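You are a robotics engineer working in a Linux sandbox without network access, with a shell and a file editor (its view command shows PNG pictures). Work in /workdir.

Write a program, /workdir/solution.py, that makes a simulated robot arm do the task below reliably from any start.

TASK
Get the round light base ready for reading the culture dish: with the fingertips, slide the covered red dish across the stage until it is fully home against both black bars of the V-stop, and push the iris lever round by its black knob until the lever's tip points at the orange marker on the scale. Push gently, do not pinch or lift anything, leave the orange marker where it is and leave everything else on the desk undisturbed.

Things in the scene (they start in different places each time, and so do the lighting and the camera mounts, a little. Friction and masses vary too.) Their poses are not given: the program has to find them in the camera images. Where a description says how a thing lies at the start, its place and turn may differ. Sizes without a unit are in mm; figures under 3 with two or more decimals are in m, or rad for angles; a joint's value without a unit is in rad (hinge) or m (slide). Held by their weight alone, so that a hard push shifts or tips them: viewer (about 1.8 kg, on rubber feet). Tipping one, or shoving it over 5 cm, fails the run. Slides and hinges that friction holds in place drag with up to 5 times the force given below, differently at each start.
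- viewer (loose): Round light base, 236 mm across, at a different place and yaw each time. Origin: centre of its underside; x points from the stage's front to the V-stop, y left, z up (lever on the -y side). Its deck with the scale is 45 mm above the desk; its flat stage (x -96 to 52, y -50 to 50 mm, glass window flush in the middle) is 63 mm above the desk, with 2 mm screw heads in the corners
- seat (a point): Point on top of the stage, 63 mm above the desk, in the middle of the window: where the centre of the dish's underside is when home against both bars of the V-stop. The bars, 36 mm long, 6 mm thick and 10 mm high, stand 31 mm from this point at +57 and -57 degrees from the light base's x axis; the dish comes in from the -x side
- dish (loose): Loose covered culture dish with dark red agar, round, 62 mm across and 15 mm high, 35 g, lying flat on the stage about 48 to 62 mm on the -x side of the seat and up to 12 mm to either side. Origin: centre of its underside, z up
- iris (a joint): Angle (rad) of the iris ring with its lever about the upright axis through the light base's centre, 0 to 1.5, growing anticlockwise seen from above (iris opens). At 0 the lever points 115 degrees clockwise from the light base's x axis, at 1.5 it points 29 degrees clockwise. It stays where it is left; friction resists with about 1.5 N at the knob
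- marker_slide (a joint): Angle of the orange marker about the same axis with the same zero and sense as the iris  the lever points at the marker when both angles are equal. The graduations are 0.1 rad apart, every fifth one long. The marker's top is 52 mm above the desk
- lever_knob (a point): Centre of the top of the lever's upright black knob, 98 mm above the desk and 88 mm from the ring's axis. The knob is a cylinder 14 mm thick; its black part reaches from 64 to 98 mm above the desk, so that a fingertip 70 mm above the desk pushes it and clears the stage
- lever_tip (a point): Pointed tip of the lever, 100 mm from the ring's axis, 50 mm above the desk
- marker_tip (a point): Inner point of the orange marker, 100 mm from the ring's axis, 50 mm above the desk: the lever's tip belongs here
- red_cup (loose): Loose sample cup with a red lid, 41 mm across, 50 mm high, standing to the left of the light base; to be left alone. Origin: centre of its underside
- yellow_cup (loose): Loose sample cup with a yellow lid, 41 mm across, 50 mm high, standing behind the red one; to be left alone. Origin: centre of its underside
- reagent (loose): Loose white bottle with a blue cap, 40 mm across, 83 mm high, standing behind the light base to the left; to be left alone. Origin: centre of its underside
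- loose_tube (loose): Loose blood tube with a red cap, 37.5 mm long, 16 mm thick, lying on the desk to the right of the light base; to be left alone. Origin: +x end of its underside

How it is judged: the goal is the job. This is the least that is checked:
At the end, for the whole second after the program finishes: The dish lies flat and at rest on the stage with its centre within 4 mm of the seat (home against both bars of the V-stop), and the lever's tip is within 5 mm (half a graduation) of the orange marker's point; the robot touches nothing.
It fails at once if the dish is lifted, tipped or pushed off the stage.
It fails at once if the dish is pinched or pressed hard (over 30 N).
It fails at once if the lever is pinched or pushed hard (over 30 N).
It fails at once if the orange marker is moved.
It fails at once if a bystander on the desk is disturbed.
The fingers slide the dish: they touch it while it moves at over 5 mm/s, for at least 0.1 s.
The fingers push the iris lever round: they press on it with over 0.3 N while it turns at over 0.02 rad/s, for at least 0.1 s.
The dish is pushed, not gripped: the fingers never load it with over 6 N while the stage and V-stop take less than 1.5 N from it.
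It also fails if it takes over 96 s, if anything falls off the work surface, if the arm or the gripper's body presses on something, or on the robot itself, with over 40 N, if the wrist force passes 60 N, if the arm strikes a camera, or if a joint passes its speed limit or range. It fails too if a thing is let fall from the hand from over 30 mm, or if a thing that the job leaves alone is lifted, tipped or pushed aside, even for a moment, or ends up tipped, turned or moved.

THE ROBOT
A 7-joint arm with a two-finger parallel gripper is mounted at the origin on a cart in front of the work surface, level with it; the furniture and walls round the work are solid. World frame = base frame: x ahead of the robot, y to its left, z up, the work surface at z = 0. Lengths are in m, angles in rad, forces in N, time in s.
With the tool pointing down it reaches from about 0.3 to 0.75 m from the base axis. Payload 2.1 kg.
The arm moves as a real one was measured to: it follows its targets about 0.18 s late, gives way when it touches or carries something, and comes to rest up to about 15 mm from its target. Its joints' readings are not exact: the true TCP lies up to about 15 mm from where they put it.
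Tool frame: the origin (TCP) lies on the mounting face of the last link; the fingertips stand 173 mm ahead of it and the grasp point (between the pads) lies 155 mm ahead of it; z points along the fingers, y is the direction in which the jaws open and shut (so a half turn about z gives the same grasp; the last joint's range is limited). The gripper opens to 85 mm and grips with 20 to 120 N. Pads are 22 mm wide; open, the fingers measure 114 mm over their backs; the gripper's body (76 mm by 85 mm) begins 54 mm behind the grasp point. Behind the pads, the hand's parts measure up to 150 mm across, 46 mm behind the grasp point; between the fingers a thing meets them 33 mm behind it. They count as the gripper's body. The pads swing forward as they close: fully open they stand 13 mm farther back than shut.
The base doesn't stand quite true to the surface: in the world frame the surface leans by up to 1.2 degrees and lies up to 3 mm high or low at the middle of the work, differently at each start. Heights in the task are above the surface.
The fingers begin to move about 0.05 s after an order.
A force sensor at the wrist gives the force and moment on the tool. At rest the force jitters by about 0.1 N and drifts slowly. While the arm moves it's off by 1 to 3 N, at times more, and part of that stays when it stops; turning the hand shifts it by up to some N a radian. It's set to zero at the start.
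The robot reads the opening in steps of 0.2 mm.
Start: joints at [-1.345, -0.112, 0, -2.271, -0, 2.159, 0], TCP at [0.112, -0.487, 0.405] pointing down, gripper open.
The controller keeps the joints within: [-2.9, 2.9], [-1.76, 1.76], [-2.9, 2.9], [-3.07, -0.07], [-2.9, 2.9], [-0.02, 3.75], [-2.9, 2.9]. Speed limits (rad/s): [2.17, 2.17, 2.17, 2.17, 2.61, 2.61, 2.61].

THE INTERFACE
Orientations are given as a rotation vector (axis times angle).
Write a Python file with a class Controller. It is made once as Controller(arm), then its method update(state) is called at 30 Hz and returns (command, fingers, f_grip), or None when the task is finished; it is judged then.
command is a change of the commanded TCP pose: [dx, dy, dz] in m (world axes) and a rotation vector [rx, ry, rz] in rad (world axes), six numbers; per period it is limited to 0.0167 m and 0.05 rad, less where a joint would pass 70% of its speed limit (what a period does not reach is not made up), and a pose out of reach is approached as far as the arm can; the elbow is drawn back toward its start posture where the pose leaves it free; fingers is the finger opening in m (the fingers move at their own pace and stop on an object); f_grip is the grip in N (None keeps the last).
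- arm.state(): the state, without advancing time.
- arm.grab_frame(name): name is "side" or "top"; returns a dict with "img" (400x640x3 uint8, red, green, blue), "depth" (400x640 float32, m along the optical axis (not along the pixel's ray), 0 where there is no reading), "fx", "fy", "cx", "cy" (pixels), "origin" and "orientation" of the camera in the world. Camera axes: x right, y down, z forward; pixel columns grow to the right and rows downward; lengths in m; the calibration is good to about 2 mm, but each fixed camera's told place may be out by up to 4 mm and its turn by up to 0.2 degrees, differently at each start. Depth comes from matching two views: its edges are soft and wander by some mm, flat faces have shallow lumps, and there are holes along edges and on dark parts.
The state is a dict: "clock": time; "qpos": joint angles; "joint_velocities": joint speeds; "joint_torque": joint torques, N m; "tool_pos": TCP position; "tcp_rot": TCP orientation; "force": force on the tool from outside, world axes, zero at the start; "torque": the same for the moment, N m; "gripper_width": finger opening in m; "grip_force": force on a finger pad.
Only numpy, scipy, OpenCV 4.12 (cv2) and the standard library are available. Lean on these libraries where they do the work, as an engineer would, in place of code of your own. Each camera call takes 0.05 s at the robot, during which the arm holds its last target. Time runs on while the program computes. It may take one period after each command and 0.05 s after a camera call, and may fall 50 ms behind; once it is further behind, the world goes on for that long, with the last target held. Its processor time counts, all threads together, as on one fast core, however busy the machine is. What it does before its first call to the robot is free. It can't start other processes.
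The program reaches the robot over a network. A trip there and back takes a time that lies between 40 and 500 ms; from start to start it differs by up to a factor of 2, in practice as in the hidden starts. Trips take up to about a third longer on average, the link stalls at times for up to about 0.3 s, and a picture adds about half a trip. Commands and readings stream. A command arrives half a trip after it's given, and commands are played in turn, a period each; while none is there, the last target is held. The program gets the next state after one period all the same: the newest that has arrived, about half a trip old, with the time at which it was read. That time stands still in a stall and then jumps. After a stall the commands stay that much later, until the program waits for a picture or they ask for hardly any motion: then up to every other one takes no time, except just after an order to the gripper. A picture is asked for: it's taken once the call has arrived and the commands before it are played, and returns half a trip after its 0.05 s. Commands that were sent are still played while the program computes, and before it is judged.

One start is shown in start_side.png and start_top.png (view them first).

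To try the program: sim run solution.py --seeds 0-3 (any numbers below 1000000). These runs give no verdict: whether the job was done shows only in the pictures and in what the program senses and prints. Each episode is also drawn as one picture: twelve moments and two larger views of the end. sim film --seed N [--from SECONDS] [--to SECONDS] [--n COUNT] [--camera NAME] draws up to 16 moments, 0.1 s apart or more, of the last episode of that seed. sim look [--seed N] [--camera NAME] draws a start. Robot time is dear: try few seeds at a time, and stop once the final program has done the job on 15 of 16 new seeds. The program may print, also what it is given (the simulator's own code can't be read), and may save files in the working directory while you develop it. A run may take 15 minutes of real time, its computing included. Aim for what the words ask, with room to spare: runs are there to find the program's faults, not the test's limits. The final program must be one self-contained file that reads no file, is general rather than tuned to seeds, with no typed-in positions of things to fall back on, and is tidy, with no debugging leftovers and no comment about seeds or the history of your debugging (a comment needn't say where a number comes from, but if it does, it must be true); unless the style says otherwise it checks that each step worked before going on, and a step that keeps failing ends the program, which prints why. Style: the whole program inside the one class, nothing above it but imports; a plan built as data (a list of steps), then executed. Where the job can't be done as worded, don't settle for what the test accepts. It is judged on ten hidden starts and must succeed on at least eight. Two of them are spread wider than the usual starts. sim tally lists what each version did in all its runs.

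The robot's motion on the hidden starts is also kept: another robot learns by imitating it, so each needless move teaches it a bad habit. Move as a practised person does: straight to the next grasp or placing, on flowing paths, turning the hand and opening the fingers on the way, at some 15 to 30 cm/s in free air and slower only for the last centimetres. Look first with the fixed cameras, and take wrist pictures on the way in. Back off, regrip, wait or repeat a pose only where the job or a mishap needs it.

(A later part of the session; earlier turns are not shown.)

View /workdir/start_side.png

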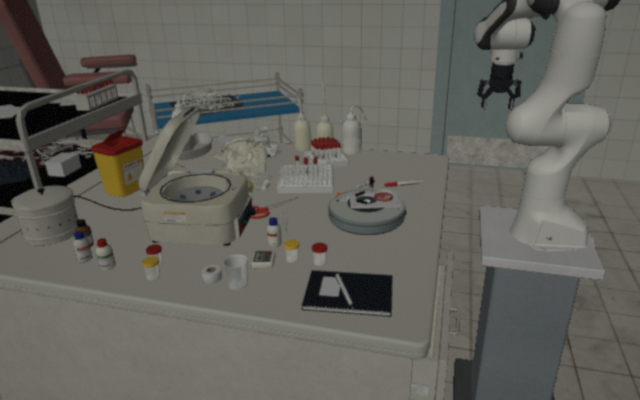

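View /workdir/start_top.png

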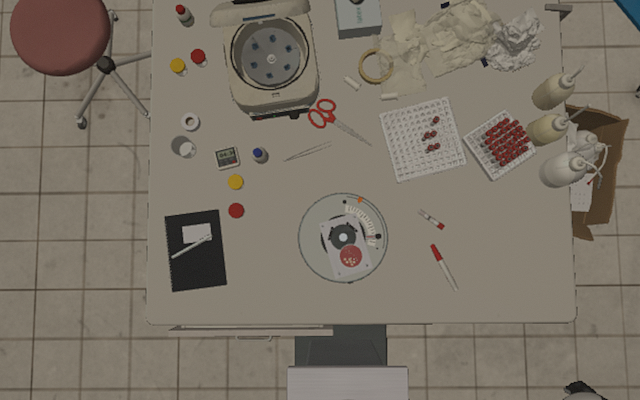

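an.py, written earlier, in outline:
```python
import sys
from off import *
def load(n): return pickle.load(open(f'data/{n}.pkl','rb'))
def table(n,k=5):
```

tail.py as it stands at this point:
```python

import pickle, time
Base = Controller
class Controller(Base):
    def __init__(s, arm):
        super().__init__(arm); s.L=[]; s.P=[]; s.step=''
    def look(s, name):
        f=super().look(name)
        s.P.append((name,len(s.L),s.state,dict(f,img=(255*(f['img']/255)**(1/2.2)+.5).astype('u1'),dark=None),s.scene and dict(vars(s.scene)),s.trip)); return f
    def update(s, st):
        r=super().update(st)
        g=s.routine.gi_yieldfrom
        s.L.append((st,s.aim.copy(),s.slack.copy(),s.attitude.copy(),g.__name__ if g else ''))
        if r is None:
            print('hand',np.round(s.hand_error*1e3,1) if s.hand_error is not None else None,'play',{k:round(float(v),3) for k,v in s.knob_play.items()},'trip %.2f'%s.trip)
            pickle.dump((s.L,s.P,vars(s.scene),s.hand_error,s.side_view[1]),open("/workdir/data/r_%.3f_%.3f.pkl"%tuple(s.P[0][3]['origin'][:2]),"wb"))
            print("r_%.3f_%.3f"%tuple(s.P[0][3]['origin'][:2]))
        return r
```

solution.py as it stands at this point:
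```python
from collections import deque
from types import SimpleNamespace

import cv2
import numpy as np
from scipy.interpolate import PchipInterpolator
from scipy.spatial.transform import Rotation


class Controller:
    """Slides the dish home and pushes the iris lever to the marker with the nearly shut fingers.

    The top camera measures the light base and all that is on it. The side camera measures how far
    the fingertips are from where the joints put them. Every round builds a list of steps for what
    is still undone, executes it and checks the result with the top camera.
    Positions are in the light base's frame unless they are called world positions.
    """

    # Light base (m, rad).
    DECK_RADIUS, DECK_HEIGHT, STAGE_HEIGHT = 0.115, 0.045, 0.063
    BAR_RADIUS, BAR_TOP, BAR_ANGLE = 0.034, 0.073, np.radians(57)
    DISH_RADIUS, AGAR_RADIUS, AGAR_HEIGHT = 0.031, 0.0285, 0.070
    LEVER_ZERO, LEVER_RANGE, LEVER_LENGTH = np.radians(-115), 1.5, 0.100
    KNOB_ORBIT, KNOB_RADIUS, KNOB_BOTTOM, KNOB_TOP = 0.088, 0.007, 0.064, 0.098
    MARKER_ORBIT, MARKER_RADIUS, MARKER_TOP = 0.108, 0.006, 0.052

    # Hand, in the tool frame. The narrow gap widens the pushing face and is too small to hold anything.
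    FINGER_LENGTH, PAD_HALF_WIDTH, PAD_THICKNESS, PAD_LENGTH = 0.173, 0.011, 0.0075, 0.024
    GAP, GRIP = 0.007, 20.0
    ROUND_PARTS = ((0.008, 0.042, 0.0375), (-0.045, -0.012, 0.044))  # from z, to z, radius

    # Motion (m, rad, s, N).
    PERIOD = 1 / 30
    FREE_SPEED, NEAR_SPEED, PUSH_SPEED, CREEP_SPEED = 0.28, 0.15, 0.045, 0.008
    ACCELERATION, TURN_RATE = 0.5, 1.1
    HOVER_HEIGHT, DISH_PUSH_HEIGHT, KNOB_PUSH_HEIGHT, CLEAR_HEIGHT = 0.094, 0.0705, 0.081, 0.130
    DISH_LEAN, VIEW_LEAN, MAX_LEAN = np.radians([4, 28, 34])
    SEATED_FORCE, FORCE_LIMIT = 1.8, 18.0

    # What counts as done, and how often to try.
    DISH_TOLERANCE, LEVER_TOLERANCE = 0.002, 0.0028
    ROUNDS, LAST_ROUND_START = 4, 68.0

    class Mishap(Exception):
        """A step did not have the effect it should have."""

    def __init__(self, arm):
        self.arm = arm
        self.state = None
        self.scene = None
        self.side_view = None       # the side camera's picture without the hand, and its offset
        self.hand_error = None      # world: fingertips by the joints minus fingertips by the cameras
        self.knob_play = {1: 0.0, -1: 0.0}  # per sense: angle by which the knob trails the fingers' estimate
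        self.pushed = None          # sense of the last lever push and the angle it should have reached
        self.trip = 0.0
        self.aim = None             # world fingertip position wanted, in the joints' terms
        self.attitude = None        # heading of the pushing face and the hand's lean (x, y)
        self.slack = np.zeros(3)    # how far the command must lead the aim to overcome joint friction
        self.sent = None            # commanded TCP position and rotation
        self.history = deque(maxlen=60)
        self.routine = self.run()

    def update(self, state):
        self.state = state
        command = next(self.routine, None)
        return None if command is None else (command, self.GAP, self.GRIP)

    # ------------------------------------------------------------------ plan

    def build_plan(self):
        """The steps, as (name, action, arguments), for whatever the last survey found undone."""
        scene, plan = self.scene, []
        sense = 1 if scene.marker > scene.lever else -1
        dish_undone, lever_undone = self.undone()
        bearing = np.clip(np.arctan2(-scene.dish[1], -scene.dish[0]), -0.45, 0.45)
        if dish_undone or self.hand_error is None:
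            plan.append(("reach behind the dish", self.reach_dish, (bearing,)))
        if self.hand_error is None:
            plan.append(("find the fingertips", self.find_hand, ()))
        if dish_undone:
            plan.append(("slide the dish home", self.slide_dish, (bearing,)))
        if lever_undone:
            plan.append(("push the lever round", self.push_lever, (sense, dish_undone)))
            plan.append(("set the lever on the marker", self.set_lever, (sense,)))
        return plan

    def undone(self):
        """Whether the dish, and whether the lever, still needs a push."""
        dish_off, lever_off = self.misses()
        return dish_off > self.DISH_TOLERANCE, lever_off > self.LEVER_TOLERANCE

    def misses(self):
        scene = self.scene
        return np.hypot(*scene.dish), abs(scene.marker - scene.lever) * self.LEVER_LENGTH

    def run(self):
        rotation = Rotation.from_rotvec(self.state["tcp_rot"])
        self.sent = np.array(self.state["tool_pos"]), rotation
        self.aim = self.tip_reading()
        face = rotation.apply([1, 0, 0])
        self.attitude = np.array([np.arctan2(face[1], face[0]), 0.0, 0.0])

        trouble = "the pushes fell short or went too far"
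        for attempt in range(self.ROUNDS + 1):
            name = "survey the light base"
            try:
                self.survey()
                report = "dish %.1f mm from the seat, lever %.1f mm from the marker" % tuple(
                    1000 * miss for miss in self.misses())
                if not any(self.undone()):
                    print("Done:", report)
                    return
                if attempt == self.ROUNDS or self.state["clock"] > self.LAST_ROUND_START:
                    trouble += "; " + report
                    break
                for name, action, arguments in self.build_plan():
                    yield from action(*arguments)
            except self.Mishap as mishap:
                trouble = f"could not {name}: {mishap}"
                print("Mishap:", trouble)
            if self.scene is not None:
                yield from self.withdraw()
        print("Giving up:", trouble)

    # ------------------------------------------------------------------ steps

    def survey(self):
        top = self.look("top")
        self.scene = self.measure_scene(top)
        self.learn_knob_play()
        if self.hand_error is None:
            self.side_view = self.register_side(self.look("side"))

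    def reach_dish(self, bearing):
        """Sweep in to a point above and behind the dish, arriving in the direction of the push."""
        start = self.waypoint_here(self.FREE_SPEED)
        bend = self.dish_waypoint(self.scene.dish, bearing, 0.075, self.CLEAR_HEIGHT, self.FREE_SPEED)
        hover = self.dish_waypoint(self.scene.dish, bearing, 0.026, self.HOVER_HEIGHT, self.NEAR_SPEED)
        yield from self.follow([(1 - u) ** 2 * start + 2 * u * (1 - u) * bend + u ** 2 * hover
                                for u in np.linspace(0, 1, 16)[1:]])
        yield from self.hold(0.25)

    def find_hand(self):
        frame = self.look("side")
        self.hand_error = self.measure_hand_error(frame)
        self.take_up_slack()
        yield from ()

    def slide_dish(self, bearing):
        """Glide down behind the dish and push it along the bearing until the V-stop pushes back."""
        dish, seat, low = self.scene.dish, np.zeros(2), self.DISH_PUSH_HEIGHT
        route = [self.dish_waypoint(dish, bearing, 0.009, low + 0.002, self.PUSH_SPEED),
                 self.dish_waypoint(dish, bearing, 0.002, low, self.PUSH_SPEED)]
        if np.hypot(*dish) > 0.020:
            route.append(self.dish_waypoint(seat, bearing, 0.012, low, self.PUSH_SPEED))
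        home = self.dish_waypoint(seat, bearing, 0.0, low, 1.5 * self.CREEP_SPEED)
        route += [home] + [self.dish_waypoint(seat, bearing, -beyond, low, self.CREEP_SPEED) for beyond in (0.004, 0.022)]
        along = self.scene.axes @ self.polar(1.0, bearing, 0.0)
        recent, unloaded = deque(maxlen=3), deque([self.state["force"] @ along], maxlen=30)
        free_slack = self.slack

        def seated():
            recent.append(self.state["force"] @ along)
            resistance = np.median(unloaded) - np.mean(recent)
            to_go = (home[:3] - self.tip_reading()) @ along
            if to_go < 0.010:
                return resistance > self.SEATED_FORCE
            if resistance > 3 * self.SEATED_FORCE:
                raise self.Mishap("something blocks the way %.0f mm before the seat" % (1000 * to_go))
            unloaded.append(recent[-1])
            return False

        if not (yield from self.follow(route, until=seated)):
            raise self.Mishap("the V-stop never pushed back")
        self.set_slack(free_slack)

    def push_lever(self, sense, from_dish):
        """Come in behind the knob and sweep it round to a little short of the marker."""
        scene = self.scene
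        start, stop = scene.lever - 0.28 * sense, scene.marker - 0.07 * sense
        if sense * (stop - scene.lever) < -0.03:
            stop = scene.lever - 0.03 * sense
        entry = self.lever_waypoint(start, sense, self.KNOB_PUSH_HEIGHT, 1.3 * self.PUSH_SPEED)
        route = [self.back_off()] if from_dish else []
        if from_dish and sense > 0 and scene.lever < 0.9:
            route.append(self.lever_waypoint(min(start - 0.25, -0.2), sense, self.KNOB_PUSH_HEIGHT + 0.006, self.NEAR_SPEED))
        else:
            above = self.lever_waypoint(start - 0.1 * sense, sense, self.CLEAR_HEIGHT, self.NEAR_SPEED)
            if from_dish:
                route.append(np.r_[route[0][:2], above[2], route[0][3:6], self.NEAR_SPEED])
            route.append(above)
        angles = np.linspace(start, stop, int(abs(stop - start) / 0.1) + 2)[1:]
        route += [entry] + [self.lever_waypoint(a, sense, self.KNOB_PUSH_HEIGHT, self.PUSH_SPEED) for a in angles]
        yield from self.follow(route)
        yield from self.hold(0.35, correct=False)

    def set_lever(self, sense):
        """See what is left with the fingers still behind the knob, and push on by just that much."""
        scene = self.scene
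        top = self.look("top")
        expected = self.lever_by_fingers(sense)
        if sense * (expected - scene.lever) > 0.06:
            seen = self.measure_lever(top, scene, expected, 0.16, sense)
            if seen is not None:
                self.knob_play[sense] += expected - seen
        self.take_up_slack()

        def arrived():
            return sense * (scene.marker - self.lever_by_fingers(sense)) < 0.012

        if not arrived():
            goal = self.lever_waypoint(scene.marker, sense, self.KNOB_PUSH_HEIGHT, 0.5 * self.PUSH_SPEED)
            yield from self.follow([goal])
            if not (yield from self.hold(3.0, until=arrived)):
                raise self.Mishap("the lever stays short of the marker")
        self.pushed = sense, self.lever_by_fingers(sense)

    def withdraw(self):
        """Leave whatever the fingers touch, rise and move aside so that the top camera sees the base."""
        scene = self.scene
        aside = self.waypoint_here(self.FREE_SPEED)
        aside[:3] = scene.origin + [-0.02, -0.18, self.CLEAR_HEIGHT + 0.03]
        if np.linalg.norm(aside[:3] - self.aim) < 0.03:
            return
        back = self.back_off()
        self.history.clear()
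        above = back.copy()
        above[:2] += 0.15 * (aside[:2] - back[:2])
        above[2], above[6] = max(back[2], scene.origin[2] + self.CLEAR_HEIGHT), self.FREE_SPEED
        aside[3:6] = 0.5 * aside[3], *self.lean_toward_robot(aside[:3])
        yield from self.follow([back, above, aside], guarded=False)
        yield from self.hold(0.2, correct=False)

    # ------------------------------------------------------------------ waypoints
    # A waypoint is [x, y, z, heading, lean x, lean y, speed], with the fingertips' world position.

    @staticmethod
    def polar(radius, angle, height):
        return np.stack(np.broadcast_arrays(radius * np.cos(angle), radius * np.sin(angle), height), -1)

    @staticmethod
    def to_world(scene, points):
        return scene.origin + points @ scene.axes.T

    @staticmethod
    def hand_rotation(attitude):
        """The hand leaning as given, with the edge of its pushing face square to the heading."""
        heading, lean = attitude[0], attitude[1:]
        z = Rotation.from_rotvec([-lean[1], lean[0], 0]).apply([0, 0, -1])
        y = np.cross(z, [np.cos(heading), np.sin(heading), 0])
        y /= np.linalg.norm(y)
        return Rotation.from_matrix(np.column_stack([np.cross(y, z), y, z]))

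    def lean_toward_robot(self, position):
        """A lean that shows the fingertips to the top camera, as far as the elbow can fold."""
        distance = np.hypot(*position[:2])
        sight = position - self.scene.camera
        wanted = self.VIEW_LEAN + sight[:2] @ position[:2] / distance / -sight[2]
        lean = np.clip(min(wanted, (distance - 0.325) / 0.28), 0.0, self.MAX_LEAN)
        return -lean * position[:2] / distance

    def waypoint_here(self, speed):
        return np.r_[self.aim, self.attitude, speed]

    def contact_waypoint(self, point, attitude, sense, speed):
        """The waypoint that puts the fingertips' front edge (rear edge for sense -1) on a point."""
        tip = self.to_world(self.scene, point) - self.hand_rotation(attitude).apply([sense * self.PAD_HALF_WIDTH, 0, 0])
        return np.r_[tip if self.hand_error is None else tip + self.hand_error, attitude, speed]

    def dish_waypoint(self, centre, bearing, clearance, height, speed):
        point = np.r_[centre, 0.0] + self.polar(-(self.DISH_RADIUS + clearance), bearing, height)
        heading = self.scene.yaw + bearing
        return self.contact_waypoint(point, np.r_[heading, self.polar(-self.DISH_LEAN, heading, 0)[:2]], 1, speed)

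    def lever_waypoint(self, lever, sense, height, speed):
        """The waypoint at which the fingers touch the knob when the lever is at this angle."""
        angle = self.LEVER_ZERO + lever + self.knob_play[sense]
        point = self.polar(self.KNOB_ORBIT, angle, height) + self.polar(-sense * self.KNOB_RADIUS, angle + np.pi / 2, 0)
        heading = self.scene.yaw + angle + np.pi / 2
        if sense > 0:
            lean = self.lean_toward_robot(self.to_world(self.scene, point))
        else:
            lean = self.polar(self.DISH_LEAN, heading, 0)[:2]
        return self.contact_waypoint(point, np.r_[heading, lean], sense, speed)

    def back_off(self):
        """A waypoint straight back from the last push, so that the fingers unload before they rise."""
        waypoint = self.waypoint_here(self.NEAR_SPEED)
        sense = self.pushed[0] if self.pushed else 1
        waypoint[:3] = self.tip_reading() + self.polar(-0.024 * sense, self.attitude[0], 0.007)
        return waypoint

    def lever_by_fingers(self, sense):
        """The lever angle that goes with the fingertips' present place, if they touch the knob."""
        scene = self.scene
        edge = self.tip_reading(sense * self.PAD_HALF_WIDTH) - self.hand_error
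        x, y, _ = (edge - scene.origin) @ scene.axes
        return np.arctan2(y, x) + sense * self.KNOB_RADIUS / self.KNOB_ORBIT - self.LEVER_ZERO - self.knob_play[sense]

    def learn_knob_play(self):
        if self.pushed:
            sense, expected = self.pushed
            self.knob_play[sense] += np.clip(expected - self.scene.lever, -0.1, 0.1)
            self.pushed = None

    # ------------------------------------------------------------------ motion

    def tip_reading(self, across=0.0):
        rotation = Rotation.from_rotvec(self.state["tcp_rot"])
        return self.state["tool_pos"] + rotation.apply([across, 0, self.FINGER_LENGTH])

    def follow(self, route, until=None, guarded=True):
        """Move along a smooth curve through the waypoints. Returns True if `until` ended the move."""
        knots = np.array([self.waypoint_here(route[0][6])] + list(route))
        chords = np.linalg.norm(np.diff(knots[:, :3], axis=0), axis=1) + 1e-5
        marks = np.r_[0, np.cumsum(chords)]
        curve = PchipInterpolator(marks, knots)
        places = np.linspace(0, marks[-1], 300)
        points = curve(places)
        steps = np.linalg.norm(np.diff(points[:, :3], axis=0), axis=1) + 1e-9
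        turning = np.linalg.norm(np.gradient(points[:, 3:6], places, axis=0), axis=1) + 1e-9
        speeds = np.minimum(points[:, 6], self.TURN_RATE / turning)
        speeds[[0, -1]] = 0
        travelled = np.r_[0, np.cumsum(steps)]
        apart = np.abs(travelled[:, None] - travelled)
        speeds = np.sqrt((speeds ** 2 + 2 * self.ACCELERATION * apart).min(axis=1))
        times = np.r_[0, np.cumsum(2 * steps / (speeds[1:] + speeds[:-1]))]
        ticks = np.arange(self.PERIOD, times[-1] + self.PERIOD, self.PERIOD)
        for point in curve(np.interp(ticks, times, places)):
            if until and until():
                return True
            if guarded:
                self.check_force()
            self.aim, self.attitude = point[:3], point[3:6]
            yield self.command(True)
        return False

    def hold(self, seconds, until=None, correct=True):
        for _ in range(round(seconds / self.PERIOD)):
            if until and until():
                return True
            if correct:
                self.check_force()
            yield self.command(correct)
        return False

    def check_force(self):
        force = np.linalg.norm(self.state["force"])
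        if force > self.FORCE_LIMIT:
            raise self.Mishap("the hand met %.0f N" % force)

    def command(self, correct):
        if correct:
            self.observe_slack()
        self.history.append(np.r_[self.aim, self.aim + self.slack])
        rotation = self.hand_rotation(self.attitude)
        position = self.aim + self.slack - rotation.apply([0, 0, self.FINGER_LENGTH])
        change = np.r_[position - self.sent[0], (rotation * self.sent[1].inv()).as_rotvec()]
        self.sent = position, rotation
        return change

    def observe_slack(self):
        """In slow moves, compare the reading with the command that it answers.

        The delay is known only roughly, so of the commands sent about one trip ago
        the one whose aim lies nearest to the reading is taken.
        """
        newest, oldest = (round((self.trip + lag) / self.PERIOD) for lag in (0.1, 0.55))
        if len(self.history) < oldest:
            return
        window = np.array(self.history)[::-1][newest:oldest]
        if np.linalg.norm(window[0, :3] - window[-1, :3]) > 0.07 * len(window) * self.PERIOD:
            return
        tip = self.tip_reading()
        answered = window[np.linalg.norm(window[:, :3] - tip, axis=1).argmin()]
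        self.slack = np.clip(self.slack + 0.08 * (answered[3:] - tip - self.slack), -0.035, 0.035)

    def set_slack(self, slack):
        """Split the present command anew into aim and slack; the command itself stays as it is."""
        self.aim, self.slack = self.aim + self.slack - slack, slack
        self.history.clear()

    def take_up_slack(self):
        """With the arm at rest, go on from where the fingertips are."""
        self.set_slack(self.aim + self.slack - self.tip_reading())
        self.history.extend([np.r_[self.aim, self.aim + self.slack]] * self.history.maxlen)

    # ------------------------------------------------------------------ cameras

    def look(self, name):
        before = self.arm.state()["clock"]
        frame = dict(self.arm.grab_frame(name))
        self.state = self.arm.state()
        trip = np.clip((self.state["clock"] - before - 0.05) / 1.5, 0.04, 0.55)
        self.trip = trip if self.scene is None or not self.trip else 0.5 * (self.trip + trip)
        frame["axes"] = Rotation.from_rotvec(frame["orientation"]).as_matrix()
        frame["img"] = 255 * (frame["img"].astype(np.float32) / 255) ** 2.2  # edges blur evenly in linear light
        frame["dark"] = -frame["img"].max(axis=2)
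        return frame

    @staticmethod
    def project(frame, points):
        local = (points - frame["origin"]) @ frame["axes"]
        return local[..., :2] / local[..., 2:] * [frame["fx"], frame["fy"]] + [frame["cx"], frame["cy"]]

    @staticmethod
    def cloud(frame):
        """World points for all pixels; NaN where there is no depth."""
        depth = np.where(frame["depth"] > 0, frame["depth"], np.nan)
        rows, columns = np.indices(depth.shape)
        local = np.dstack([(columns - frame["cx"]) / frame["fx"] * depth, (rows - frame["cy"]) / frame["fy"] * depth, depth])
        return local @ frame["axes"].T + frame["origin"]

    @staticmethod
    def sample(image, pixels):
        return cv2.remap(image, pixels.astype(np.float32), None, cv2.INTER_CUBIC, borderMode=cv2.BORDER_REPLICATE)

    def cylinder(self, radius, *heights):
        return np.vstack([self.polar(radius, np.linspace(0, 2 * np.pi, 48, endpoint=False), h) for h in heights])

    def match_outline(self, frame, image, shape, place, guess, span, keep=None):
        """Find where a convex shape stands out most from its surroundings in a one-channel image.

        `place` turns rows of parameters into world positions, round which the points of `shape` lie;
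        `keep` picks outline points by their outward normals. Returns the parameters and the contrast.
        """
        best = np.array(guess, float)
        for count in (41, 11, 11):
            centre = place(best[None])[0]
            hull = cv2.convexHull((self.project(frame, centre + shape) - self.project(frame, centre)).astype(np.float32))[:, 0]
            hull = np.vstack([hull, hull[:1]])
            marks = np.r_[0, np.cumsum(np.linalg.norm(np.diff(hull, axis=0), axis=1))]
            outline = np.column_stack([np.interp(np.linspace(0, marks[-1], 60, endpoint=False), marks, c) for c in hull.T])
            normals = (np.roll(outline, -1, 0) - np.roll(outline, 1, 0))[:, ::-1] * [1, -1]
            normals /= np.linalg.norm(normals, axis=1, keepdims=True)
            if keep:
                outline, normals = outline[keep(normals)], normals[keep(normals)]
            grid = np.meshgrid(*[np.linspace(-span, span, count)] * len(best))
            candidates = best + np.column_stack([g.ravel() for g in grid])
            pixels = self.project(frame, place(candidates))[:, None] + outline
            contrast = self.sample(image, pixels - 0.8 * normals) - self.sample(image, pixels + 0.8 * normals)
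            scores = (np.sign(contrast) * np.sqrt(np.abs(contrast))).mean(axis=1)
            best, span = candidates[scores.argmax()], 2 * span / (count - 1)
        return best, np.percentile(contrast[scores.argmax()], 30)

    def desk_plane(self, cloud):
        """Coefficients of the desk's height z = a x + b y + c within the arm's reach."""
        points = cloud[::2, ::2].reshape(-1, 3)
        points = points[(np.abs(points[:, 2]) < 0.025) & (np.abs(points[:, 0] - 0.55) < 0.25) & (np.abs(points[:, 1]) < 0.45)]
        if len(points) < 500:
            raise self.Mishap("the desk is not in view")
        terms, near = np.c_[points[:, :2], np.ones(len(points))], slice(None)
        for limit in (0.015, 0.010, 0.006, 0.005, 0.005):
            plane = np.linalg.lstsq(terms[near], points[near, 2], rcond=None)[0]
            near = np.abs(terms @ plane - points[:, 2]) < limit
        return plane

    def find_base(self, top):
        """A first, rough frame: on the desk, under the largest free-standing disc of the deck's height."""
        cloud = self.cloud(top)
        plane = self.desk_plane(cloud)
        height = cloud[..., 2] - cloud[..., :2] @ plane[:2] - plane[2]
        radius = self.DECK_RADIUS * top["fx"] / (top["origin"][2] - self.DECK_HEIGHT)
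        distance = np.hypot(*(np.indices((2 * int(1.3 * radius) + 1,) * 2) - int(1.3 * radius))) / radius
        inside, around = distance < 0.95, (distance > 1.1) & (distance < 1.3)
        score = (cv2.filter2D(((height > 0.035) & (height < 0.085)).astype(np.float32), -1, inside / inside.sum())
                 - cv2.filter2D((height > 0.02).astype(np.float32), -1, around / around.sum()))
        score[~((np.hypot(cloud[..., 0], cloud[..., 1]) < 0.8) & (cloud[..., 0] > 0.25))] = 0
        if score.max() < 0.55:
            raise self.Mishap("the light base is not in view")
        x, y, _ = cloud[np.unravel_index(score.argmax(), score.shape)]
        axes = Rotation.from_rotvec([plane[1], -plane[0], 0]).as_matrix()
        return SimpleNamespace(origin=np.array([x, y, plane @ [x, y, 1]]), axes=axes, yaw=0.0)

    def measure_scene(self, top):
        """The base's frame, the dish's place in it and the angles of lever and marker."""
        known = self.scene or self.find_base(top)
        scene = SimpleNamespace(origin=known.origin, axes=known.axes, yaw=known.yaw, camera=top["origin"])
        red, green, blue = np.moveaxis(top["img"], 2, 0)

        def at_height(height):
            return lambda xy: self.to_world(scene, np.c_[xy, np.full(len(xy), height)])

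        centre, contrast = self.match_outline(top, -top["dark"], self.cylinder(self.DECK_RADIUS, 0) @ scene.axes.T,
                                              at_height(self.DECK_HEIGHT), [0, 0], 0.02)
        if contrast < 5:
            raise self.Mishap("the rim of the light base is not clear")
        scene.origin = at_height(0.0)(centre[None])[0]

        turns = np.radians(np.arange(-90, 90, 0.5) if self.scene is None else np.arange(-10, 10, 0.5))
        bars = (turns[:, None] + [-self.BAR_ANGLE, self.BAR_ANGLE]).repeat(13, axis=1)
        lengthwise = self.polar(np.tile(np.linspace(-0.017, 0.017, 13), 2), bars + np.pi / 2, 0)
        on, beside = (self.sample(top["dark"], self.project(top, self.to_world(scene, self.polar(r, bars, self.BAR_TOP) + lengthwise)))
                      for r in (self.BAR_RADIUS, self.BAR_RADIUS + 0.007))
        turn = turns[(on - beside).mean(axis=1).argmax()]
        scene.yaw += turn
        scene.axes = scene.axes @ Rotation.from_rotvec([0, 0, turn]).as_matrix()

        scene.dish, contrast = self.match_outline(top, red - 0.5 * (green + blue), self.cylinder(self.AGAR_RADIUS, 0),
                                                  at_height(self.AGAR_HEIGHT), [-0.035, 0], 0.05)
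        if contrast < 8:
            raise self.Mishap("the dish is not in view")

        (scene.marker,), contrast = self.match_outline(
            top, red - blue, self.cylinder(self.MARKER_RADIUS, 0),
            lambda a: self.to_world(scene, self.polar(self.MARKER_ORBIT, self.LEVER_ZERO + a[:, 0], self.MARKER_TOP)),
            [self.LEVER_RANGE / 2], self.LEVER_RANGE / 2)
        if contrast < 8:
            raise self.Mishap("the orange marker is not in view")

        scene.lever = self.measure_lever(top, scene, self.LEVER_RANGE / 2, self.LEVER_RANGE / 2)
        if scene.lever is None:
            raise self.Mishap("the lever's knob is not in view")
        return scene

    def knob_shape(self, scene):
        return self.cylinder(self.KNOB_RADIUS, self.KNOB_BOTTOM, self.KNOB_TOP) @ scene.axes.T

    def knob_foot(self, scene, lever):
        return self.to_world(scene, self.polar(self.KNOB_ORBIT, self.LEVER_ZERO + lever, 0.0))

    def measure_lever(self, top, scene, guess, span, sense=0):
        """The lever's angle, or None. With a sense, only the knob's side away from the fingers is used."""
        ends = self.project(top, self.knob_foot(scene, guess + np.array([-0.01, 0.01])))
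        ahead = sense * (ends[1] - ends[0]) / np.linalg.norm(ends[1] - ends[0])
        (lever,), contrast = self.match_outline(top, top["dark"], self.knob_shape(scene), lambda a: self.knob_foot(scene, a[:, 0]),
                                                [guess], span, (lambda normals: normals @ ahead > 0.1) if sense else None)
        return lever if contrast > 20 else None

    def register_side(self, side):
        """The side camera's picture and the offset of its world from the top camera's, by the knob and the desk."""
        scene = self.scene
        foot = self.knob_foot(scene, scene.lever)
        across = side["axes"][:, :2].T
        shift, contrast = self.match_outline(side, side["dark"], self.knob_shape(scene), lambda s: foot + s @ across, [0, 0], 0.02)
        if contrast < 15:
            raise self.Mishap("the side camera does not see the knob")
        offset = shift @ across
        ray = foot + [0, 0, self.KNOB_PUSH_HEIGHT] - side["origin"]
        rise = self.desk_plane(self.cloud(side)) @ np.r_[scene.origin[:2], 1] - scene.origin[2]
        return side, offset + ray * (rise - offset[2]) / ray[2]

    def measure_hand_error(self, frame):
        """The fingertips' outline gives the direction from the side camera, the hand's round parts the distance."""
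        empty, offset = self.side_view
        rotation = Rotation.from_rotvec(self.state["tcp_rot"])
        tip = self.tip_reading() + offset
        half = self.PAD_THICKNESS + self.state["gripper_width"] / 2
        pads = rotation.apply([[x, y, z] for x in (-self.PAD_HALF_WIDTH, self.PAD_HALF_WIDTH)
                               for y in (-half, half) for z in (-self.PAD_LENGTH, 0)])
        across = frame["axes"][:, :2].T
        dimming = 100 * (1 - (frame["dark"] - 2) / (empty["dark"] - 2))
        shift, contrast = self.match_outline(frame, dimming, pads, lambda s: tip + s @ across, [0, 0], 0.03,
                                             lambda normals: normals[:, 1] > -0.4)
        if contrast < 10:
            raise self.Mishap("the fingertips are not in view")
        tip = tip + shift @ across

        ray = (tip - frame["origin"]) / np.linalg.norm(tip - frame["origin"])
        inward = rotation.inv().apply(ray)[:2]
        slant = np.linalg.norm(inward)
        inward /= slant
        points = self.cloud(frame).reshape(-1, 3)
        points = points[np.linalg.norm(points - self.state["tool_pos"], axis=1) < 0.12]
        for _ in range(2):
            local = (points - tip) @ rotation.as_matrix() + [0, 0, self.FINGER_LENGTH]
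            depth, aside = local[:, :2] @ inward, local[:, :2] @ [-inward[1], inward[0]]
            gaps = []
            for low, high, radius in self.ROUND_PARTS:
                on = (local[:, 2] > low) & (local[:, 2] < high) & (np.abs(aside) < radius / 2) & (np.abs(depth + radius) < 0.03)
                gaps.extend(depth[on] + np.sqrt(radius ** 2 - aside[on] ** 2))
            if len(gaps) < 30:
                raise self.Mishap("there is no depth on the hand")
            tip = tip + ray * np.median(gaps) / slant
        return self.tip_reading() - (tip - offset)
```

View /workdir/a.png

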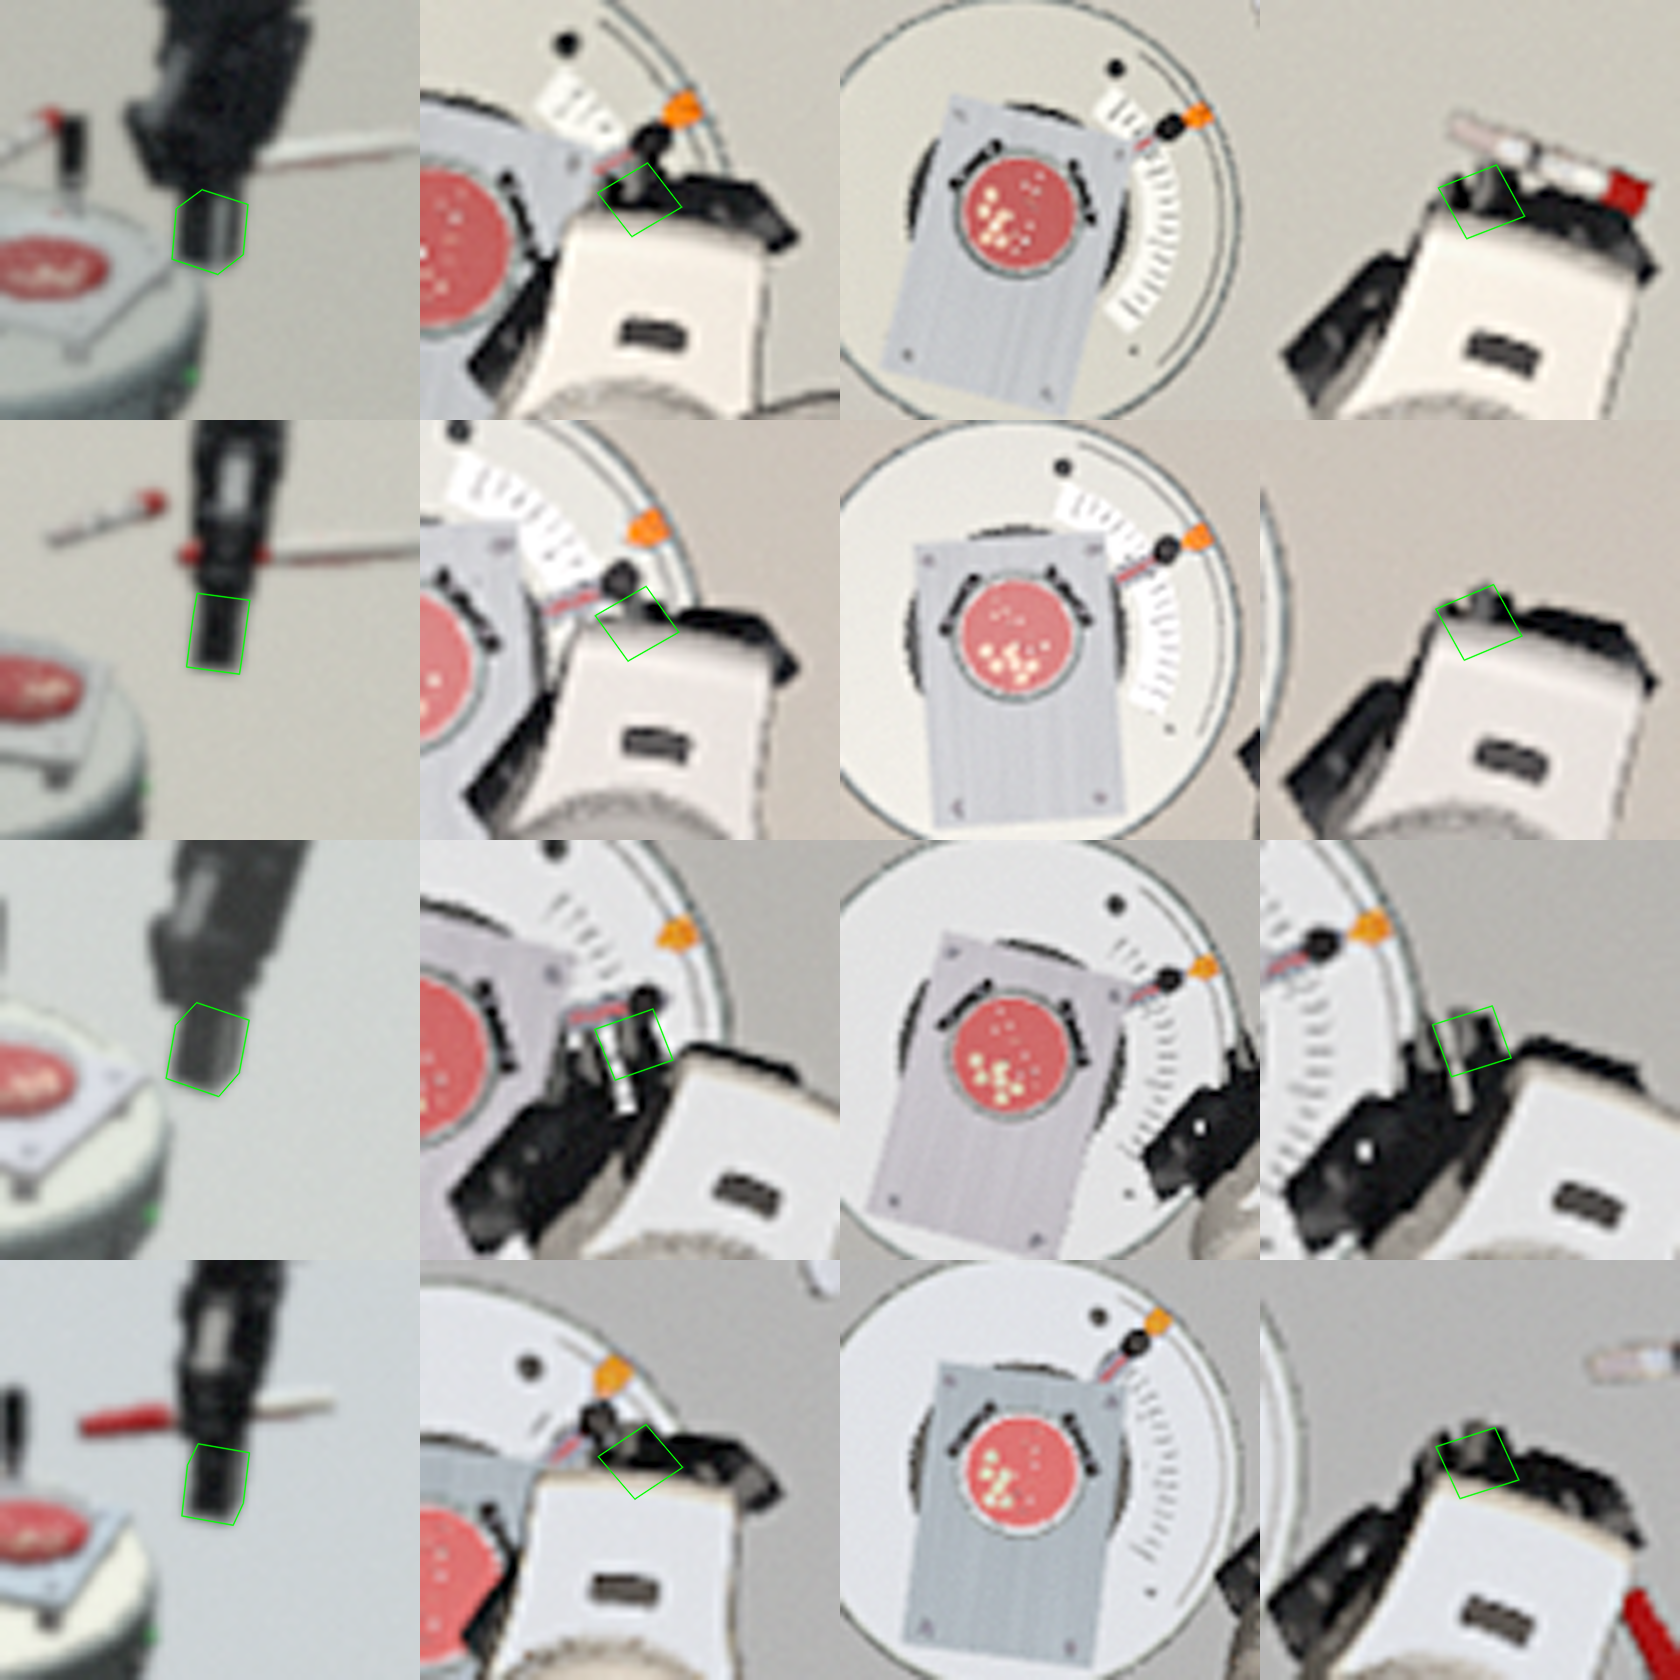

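```bash
cd /workdir; cat > b1.py <<'E'
from an import *
from types import SimpleNamespace as N
for fn in sorted(glob.glob('data/r_*')):
    L,P,sc,he,so=pickle.load(open(fn,'rb'));sc=P[2][4];c=Controller(None);out=[]
    for k in(1,2):
        f=P[k][3];Q=((c.cloud(f)-so-sc['origin'])@sc['axes']).reshape(-1,3);r=np.hypot(Q[:,0],Q[:,1]);an=np.degrees(np.arctan2(Q[:,1],Q[:,0])+sc['yaw'])
        wall=(abs(r-.118)<.02)&(Q[:,2]>.014)&(Q[:,2]<.03)&(abs(an-100)<40)
        deck=(r>.07)&(r<.1)&(Q[:,1]>.065)&(abs(Q[:,2]-.045)<.012)
        desk=(r>.15)&(r<.25)&(abs(Q[:,2])<.008)
        out+=[np.median(r[wall])-.118,np.median(Q[deck,2])-.045,np.median(Q[desk,2])]
    f=P[0][3];Q=((c.cloud(f)-sc['origin'])@sc['axes']).reshape(-1,3);r=np.hypot(Q[:,0],Q[:,1])
    out+=[np.median(Q[(r>.15)&(r<.25)&(abs(Q[:,2])<.008),2])]
    st=P[2][2];f=P[2][3];rot=R.from_rotvec(st['tcp_rot']);Q=rot.inv().apply(c.cloud(f).reshape(-1,3)-so+he-st['tool_pos']);cam=rot.inv().apply(f['origin']-st['tool_pos']);a=cam[:2]/np.linalg.norm(cam[:2]);b=np.array([-a[1],a[0]])
    o=[]
    for z in np.arange(-.048,.06,.012):
        m=(abs(Q[:,2]-z)<.006)&(np.linalg.norm(Q[:,:2],axis=1)<.07)&(abs(Q[:,:2]@b)<.012)
        o.append(np.median(Q[m,:2]@a)*1e3 if m.sum()>3 else 0)
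    print(fn[5:-4],np.array(out)*1e3,np.array(o),he*1e3)
E
python3 b1.py
```

```text
r_0.472_0.058 [-3.  -3.7 -0.9 -5.7 -1.8 -1.1 -0.1] [43.4 43.2 42.9 42.7 37.  39.  38.2 35.2 34.1] [5.6 3.9 4.9]
r_0.475_0.048 [-3.5 -3.  -0.3 -3.6 -1.  -0.  -0.2] [43.3 42.9 43.1 40.5 36.3 37.7 38.5 39.3 34.2] [6.2 3.  6.3]
r_0.480_0.047 [-1.1 -1.3 -0.2 -0.3  0.2 -0.4 -0. ] [41.1 42.7 44.5 43.3 34.6 36.5 36.5 37.2 35.8] [ 4.1 -0.9  2.1]
r_0.498_0.069 [-6.5 -1.2  0.1 -5.9  0.9 -0.4 -0.4] [41.4 42.4 44.6 41.4 35.9 36.6 38.5 38.2 32.9] [ 2.4  0.9 -0.5]
r_0.518_0.078 [-3.6 -2.5 -0.6 -4.8 -2.9 -0.6 -0.4] [43.4 44.5 44.9 40.3 35.9 36.3 36.9 36.5 30.9] [9.4 0.8 5.3]
r_0.523_0.075 [-1.7 -1.1 -1.2 -2.3 -1.1 -0.6 -0.4] [44.8 44.5 43.4 38.1 34.5 36.2 36.2 37.4 37.1] [ 7.  -4.3  4.1]
```

```bash
cd /workdir; python3 - <<'E'
s=open('solution.py').read()
def rep(a,b):
    global s
    assert s.count(a)==1,a
    s=s.replace(a,b)
a=s.index('    def register_side')
s=s[:a]+'''    def range_error(self, points, origin, axes, ray, parts):
        """How far along the ray a body must move for its round parts to meet the depth points.

        The parts, each (from z, to z, radius), are coaxial with the z axis of the body's frame.
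        """
        inward = (ray @ axes)[:2]
        slant = np.linalg.norm(inward)
        inward = inward / slant
        points = points[np.linalg.norm(points - origin, axis=1) < 0.2]
        error = 0.0
        for _ in range(2):
            local = (points - origin - error * ray) @ axes
            depth, aside = local[:, :2] @ inward, local[:, :2] @ [-inward[1], inward[0]]
            gaps = []
            for low, high, radius in parts:
                on = (local[:, 2] > low) & (local[:, 2] < high) & (np.abs(aside) < 0.6 * radius)
                gap = depth[on] + np.sqrt(radius ** 2 - aside[on] ** 2)
                gaps.extend(gap[np.abs(gap) < 0.03])
            if len(gaps) < 30:
                raise self.Mishap("the side camera has too little depth")
            error += np.median(gaps) / slant
        return error

    def side_offset(self, frame, points):
        """Where the side camera sees the light base, minus where the top camera sees it."""
        scene = self.scene
        foot = self.knob_foot(scene, scene.lever)
        across = frame["axes"][:, :2].T
        shift, contrast = self.match_outline(frame, frame["dark"], self.knob_shape(scene),
                                             lambda s: foot + s @ across, [0, 0], 0.02)
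        if contrast < 10:
            raise self.Mishap("the side camera does not see the knob")
        ray = self.unit(foot + [0, 0, self.KNOB_PUSH_HEIGHT] - frame["origin"])
        offset = shift @ across
        return offset + ray * self.range_error(points, scene.origin + offset, scene.axes, ray, self.BASE_WALL)

    def measure_hand_error(self, frame):
        """The fingertips' outline gives their direction from the side camera, the wrist's depth their distance."""
        empty = self.side_view
        points = self.cloud(frame).reshape(-1, 3)
        offset = self.side_offset(empty, np.vstack([points, self.cloud(empty).reshape(-1, 3)]))
        axes = Rotation.from_rotvec(self.state["tcp_rot"]).as_matrix()
        tip = self.tip_reading() + offset
        half = self.PAD_THICKNESS + self.state["gripper_width"] / 2
        pads = np.array([[x, y, z] for x in (-self.PAD_HALF_WIDTH, self.PAD_HALF_WIDTH)
                         for y in (-half, half) for z in (-self.PAD_LENGTH, 0)]) @ axes.T
        across = frame["axes"][:, :2].T
        dimming = 100 * (1 - (frame["dark"] - 2) / (empty["dark"] - 2))
        shift, contrast = self.match_outline(frame, dimming, pads, lambda s: tip + s @ across, [0, 0], 0.03,
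                                             lambda normals: normals[:, 1] > -0.4)
        if contrast < 10:
            raise self.Mishap("the fingertips are not in view")
        tip = tip + shift @ across
        ray = self.unit(tip - frame["origin"])
        tip = tip + ray * self.range_error(points, tip - self.FINGER_LENGTH * axes[:, 2], axes, ray, self.ROUND_PARTS)
        return self.tip_reading() - (tip - offset)
'''
rep('self.side_view = self.register_side(self.look("side"))','self.side_view = self.look("side")')
rep("# the side camera's picture without the hand, and its offset","# the side camera's picture before the hand comes in")
rep("    BAR_RADIUS, BAR_TOP","    BASE_WALL = ((0.012, 0.032, 0.118),)  # from z, to z, radius\n    BAR_RADIUS, BAR_TOP")
rep("0.0375), (-0.045, -0.012, 0.044))","0.0375), (-0.050, -0.018, 0.044))")
rep('''    @staticmethod
    def to_world''','''    @staticmethod
    def unit(vector):
        return vector / np.linalg.norm(vector)

    @staticmethod
    def to_world''')
rep("        free_slack = self.slack\n","")
rep("        self.set_slack(free_slack)\n","")
rep("        yield from self.follow(route)\n","""        sideways = self.unit(entry[:2] - self.aim[:2])
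        self.set_slack(self.polar(sense * self.USUAL_SLACK, entry[3], 0) + np.r_[0.7 * self.USUAL_SLACK * sideways, 0])
        yield from self.follow(route)
""")
rep("    SEATED_FORCE,","    USUAL_SLACK = 0.006\n    SEATED_FORCE,")
rep("entry = self.lever_waypoint(start, sense, self.KNOB_PUSH_HEIGHT, 1.3 * self.PUSH_SPEED)","entry = self.lever_waypoint(start, sense, self.KNOB_PUSH_HEIGHT, self.PUSH_SPEED)")
rep("            yield self.command(True)","            yield self.command(point[6] < 1.5 * self.PUSH_SPEED)")
rep("self.history.append(np.r_[self.aim, self.aim + self.slack])","self.history.append(np.r_[self.aim, self.aim + self.slack, correct])")
rep("[np.r_[self.aim, self.aim + self.slack]] *","[np.r_[self.aim, self.aim + self.slack, True]] *")
rep('''        if np.linalg.norm(window[0, :3] - window[-1, :3]) > 0.07 * len(window) * self.PERIOD:
            return
''','')
rep("        self.slack = np.clip(self.slack + 0.08 * (answered[3:] - tip","        if answered[6]:\n            self.slack = np.clip(self.slack + 0.08 * (answered[3:6] - tip")
rep("        back = self.back_off()\n        self.history.clear()\n","        back = self.back_off()\n")
rep("GAP, GRIP = 0.007","GAP, GRIP = 0.008")
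open('solution.py','w').write(s)
t=open('tail.py').read()
t=t.replace("s.side_view[1])","s.so)").replace("    def update","    def side_offset(s,*a):\n        s.so=super().side_offset(*a);return s.so\n    def update").replace("'trip %.2f'","'over %.3f'%(s.scene.lever-s.scene.marker),'trip %.2f'")
open('tail.py','w').write(t)
E
cat > b2.py <<'E'
from an import *
from types import SimpleNamespace as N
for fn in sorted(glob.glob('data/r_*')):
    L,P,sc,he,so=pickle.load(open(fn,'rb'));a,c=mk(P[0][2],P[0][3],P[1][3]);c.con=[];c.survey();a.st=P[2][2];a.f['side']=P[2][3]
    h=c.measure_hand_error(c.look('side'));print(fn,he*1e3,h*1e3,'over',round(sc['lever']-sc['marker'],3))
    for nm in('reach_dish','push_lever','withdraw'):
        print('  ',nm,(np.abs([l[0]['joint_velocities'] for i,l in enumerate(L) if L[max(i-15,0)][4]==nm]).max(0)/np.array([2.17]*4+[2.61]*3)*100).round())
    i=[l[4] for l in L].index('set_lever')
    for j in (P[2][1]+3,i+3):print('   rot err',np.degrees((R.from_rotvec(L[j][0]['tcp_rot'])*Controller.hand_rotation(L[j-3][3]).inv()).as_rotvec()),L[j][0]['qpos'])
E
python3 b2.py
```

```text
data/r_0.472_0.058.pkl [5.6 3.9 4.9] [ 6.9 -0.6  2.9] over 0.012
   reach_dish [27. 28. 16. 29. 20. 15. 13.]
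   push_lever [57. 10. 64. 24. 44. 32. 59.]
   withdraw [40. 29. 61.  6. 56. 19. 54.]
   rot err [0.2 0.5 0.7] [-0.4 -0.1  0.5 -2.7  0.1  2.7 -0.1]
   rot err [-5.2  3.   2.6] [ 0.4  0.3 -0.5 -2.5 -0.5  3.4 -0.1]
data/r_0.475_0.048.pkl [6.2 3.  6.3] [ 6.9 -1.   4.5] over 0.01
   reach_dish [27. 26. 17. 28. 12. 15. 10.]
   push_lever [70. 11. 70. 19. 32. 22. 54.]
   withdraw [56. 26. 48. 16. 40. 16. 41.]
   rot err [0.1 0.4 0.6] [-0.4 -0.2  0.6 -2.8  0.2  2.7  0. ]
   rot err [  2.2   0.6 -10. ] [-2.6 -0.4  2.3 -2.5 -1.   3.4  0.3]
data/r_0.480_0.047.pkl [ 4.1 -0.9  2.1] [ 4.  -1.1  2. ] over 0.012
   reach_dish [25. 29. 19. 29. 25. 13. 20.]
   push_lever [11. 14. 21. 28. 70. 31. 70.]
   withdraw [14. 22. 12. 19. 69. 10. 66.]
   rot err [0.1 0.5 0.7] [-0.5 -0.1  0.6 -2.7  0.1  2.7  0.5]
   rot err [-4.7  1.6  4.7] [-0.5  0.3  0.2 -2.3 -2.   3.1  1.1]
data/r_0.498_0.069.pkl [ 2.4  0.9 -0.5] [ 3.5 -5.7 -3.4] over 0.014
   reach_dish [25. 25. 19. 29. 11. 14. 12.]
   push_lever [ 5. 21. 13. 17. 10. 19. 33.]
   withdraw [47. 26. 47.  8. 53. 30. 47.]
   rot err [0.1 0.4 0.7] [-0.5 -0.2  0.6 -2.8  0.2  2.6  0.4]
   rot err [ 0.4 -0.5 -1.1] [-0.4  0.2  0.1 -2.6 -0.3  3.2 -0.6]
data/r_0.518_0.078.pkl [9.4 0.8 5.3] [ 9.9 -3.7  3.2] over 0.016
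   reach_dish [31. 31. 50. 31. 42. 19. 11.]
   push_lever [47. 16. 38. 24. 59. 30. 69.]
   withdraw [64. 12. 43.  8. 66.  5. 56.]
   rot err [-0.7  0.2  0.6] [-0.6 -0.3  1.2 -2.7  0.4  2.6  0.4]
   rot err [ 0.6  1.1 -1.1] [ 0.   0.1  0.2 -2.7  0.3  3.3 -0.4]
data/r_0.523_0.075.pkl [ 7.  -4.3  4.1] [ 7.3 -6.7  3.2] over 0.006
   reach_dish [26. 22. 11. 27.  7. 15. 18.]
   push_lever [19.  6. 36. 16. 37. 31. 58.]
   withdraw [37. 32. 36. 13. 47. 21. 41.]
   rot err [0.4 0.5 0. ] [-0.4 -0.2  0.3 -2.8  0.2  2.6 -0.6]
   rot err [-0.1  0.  -0.1] [-0.3  0.2  0.1 -2.5 -0.4  3.2 -0.5]
```

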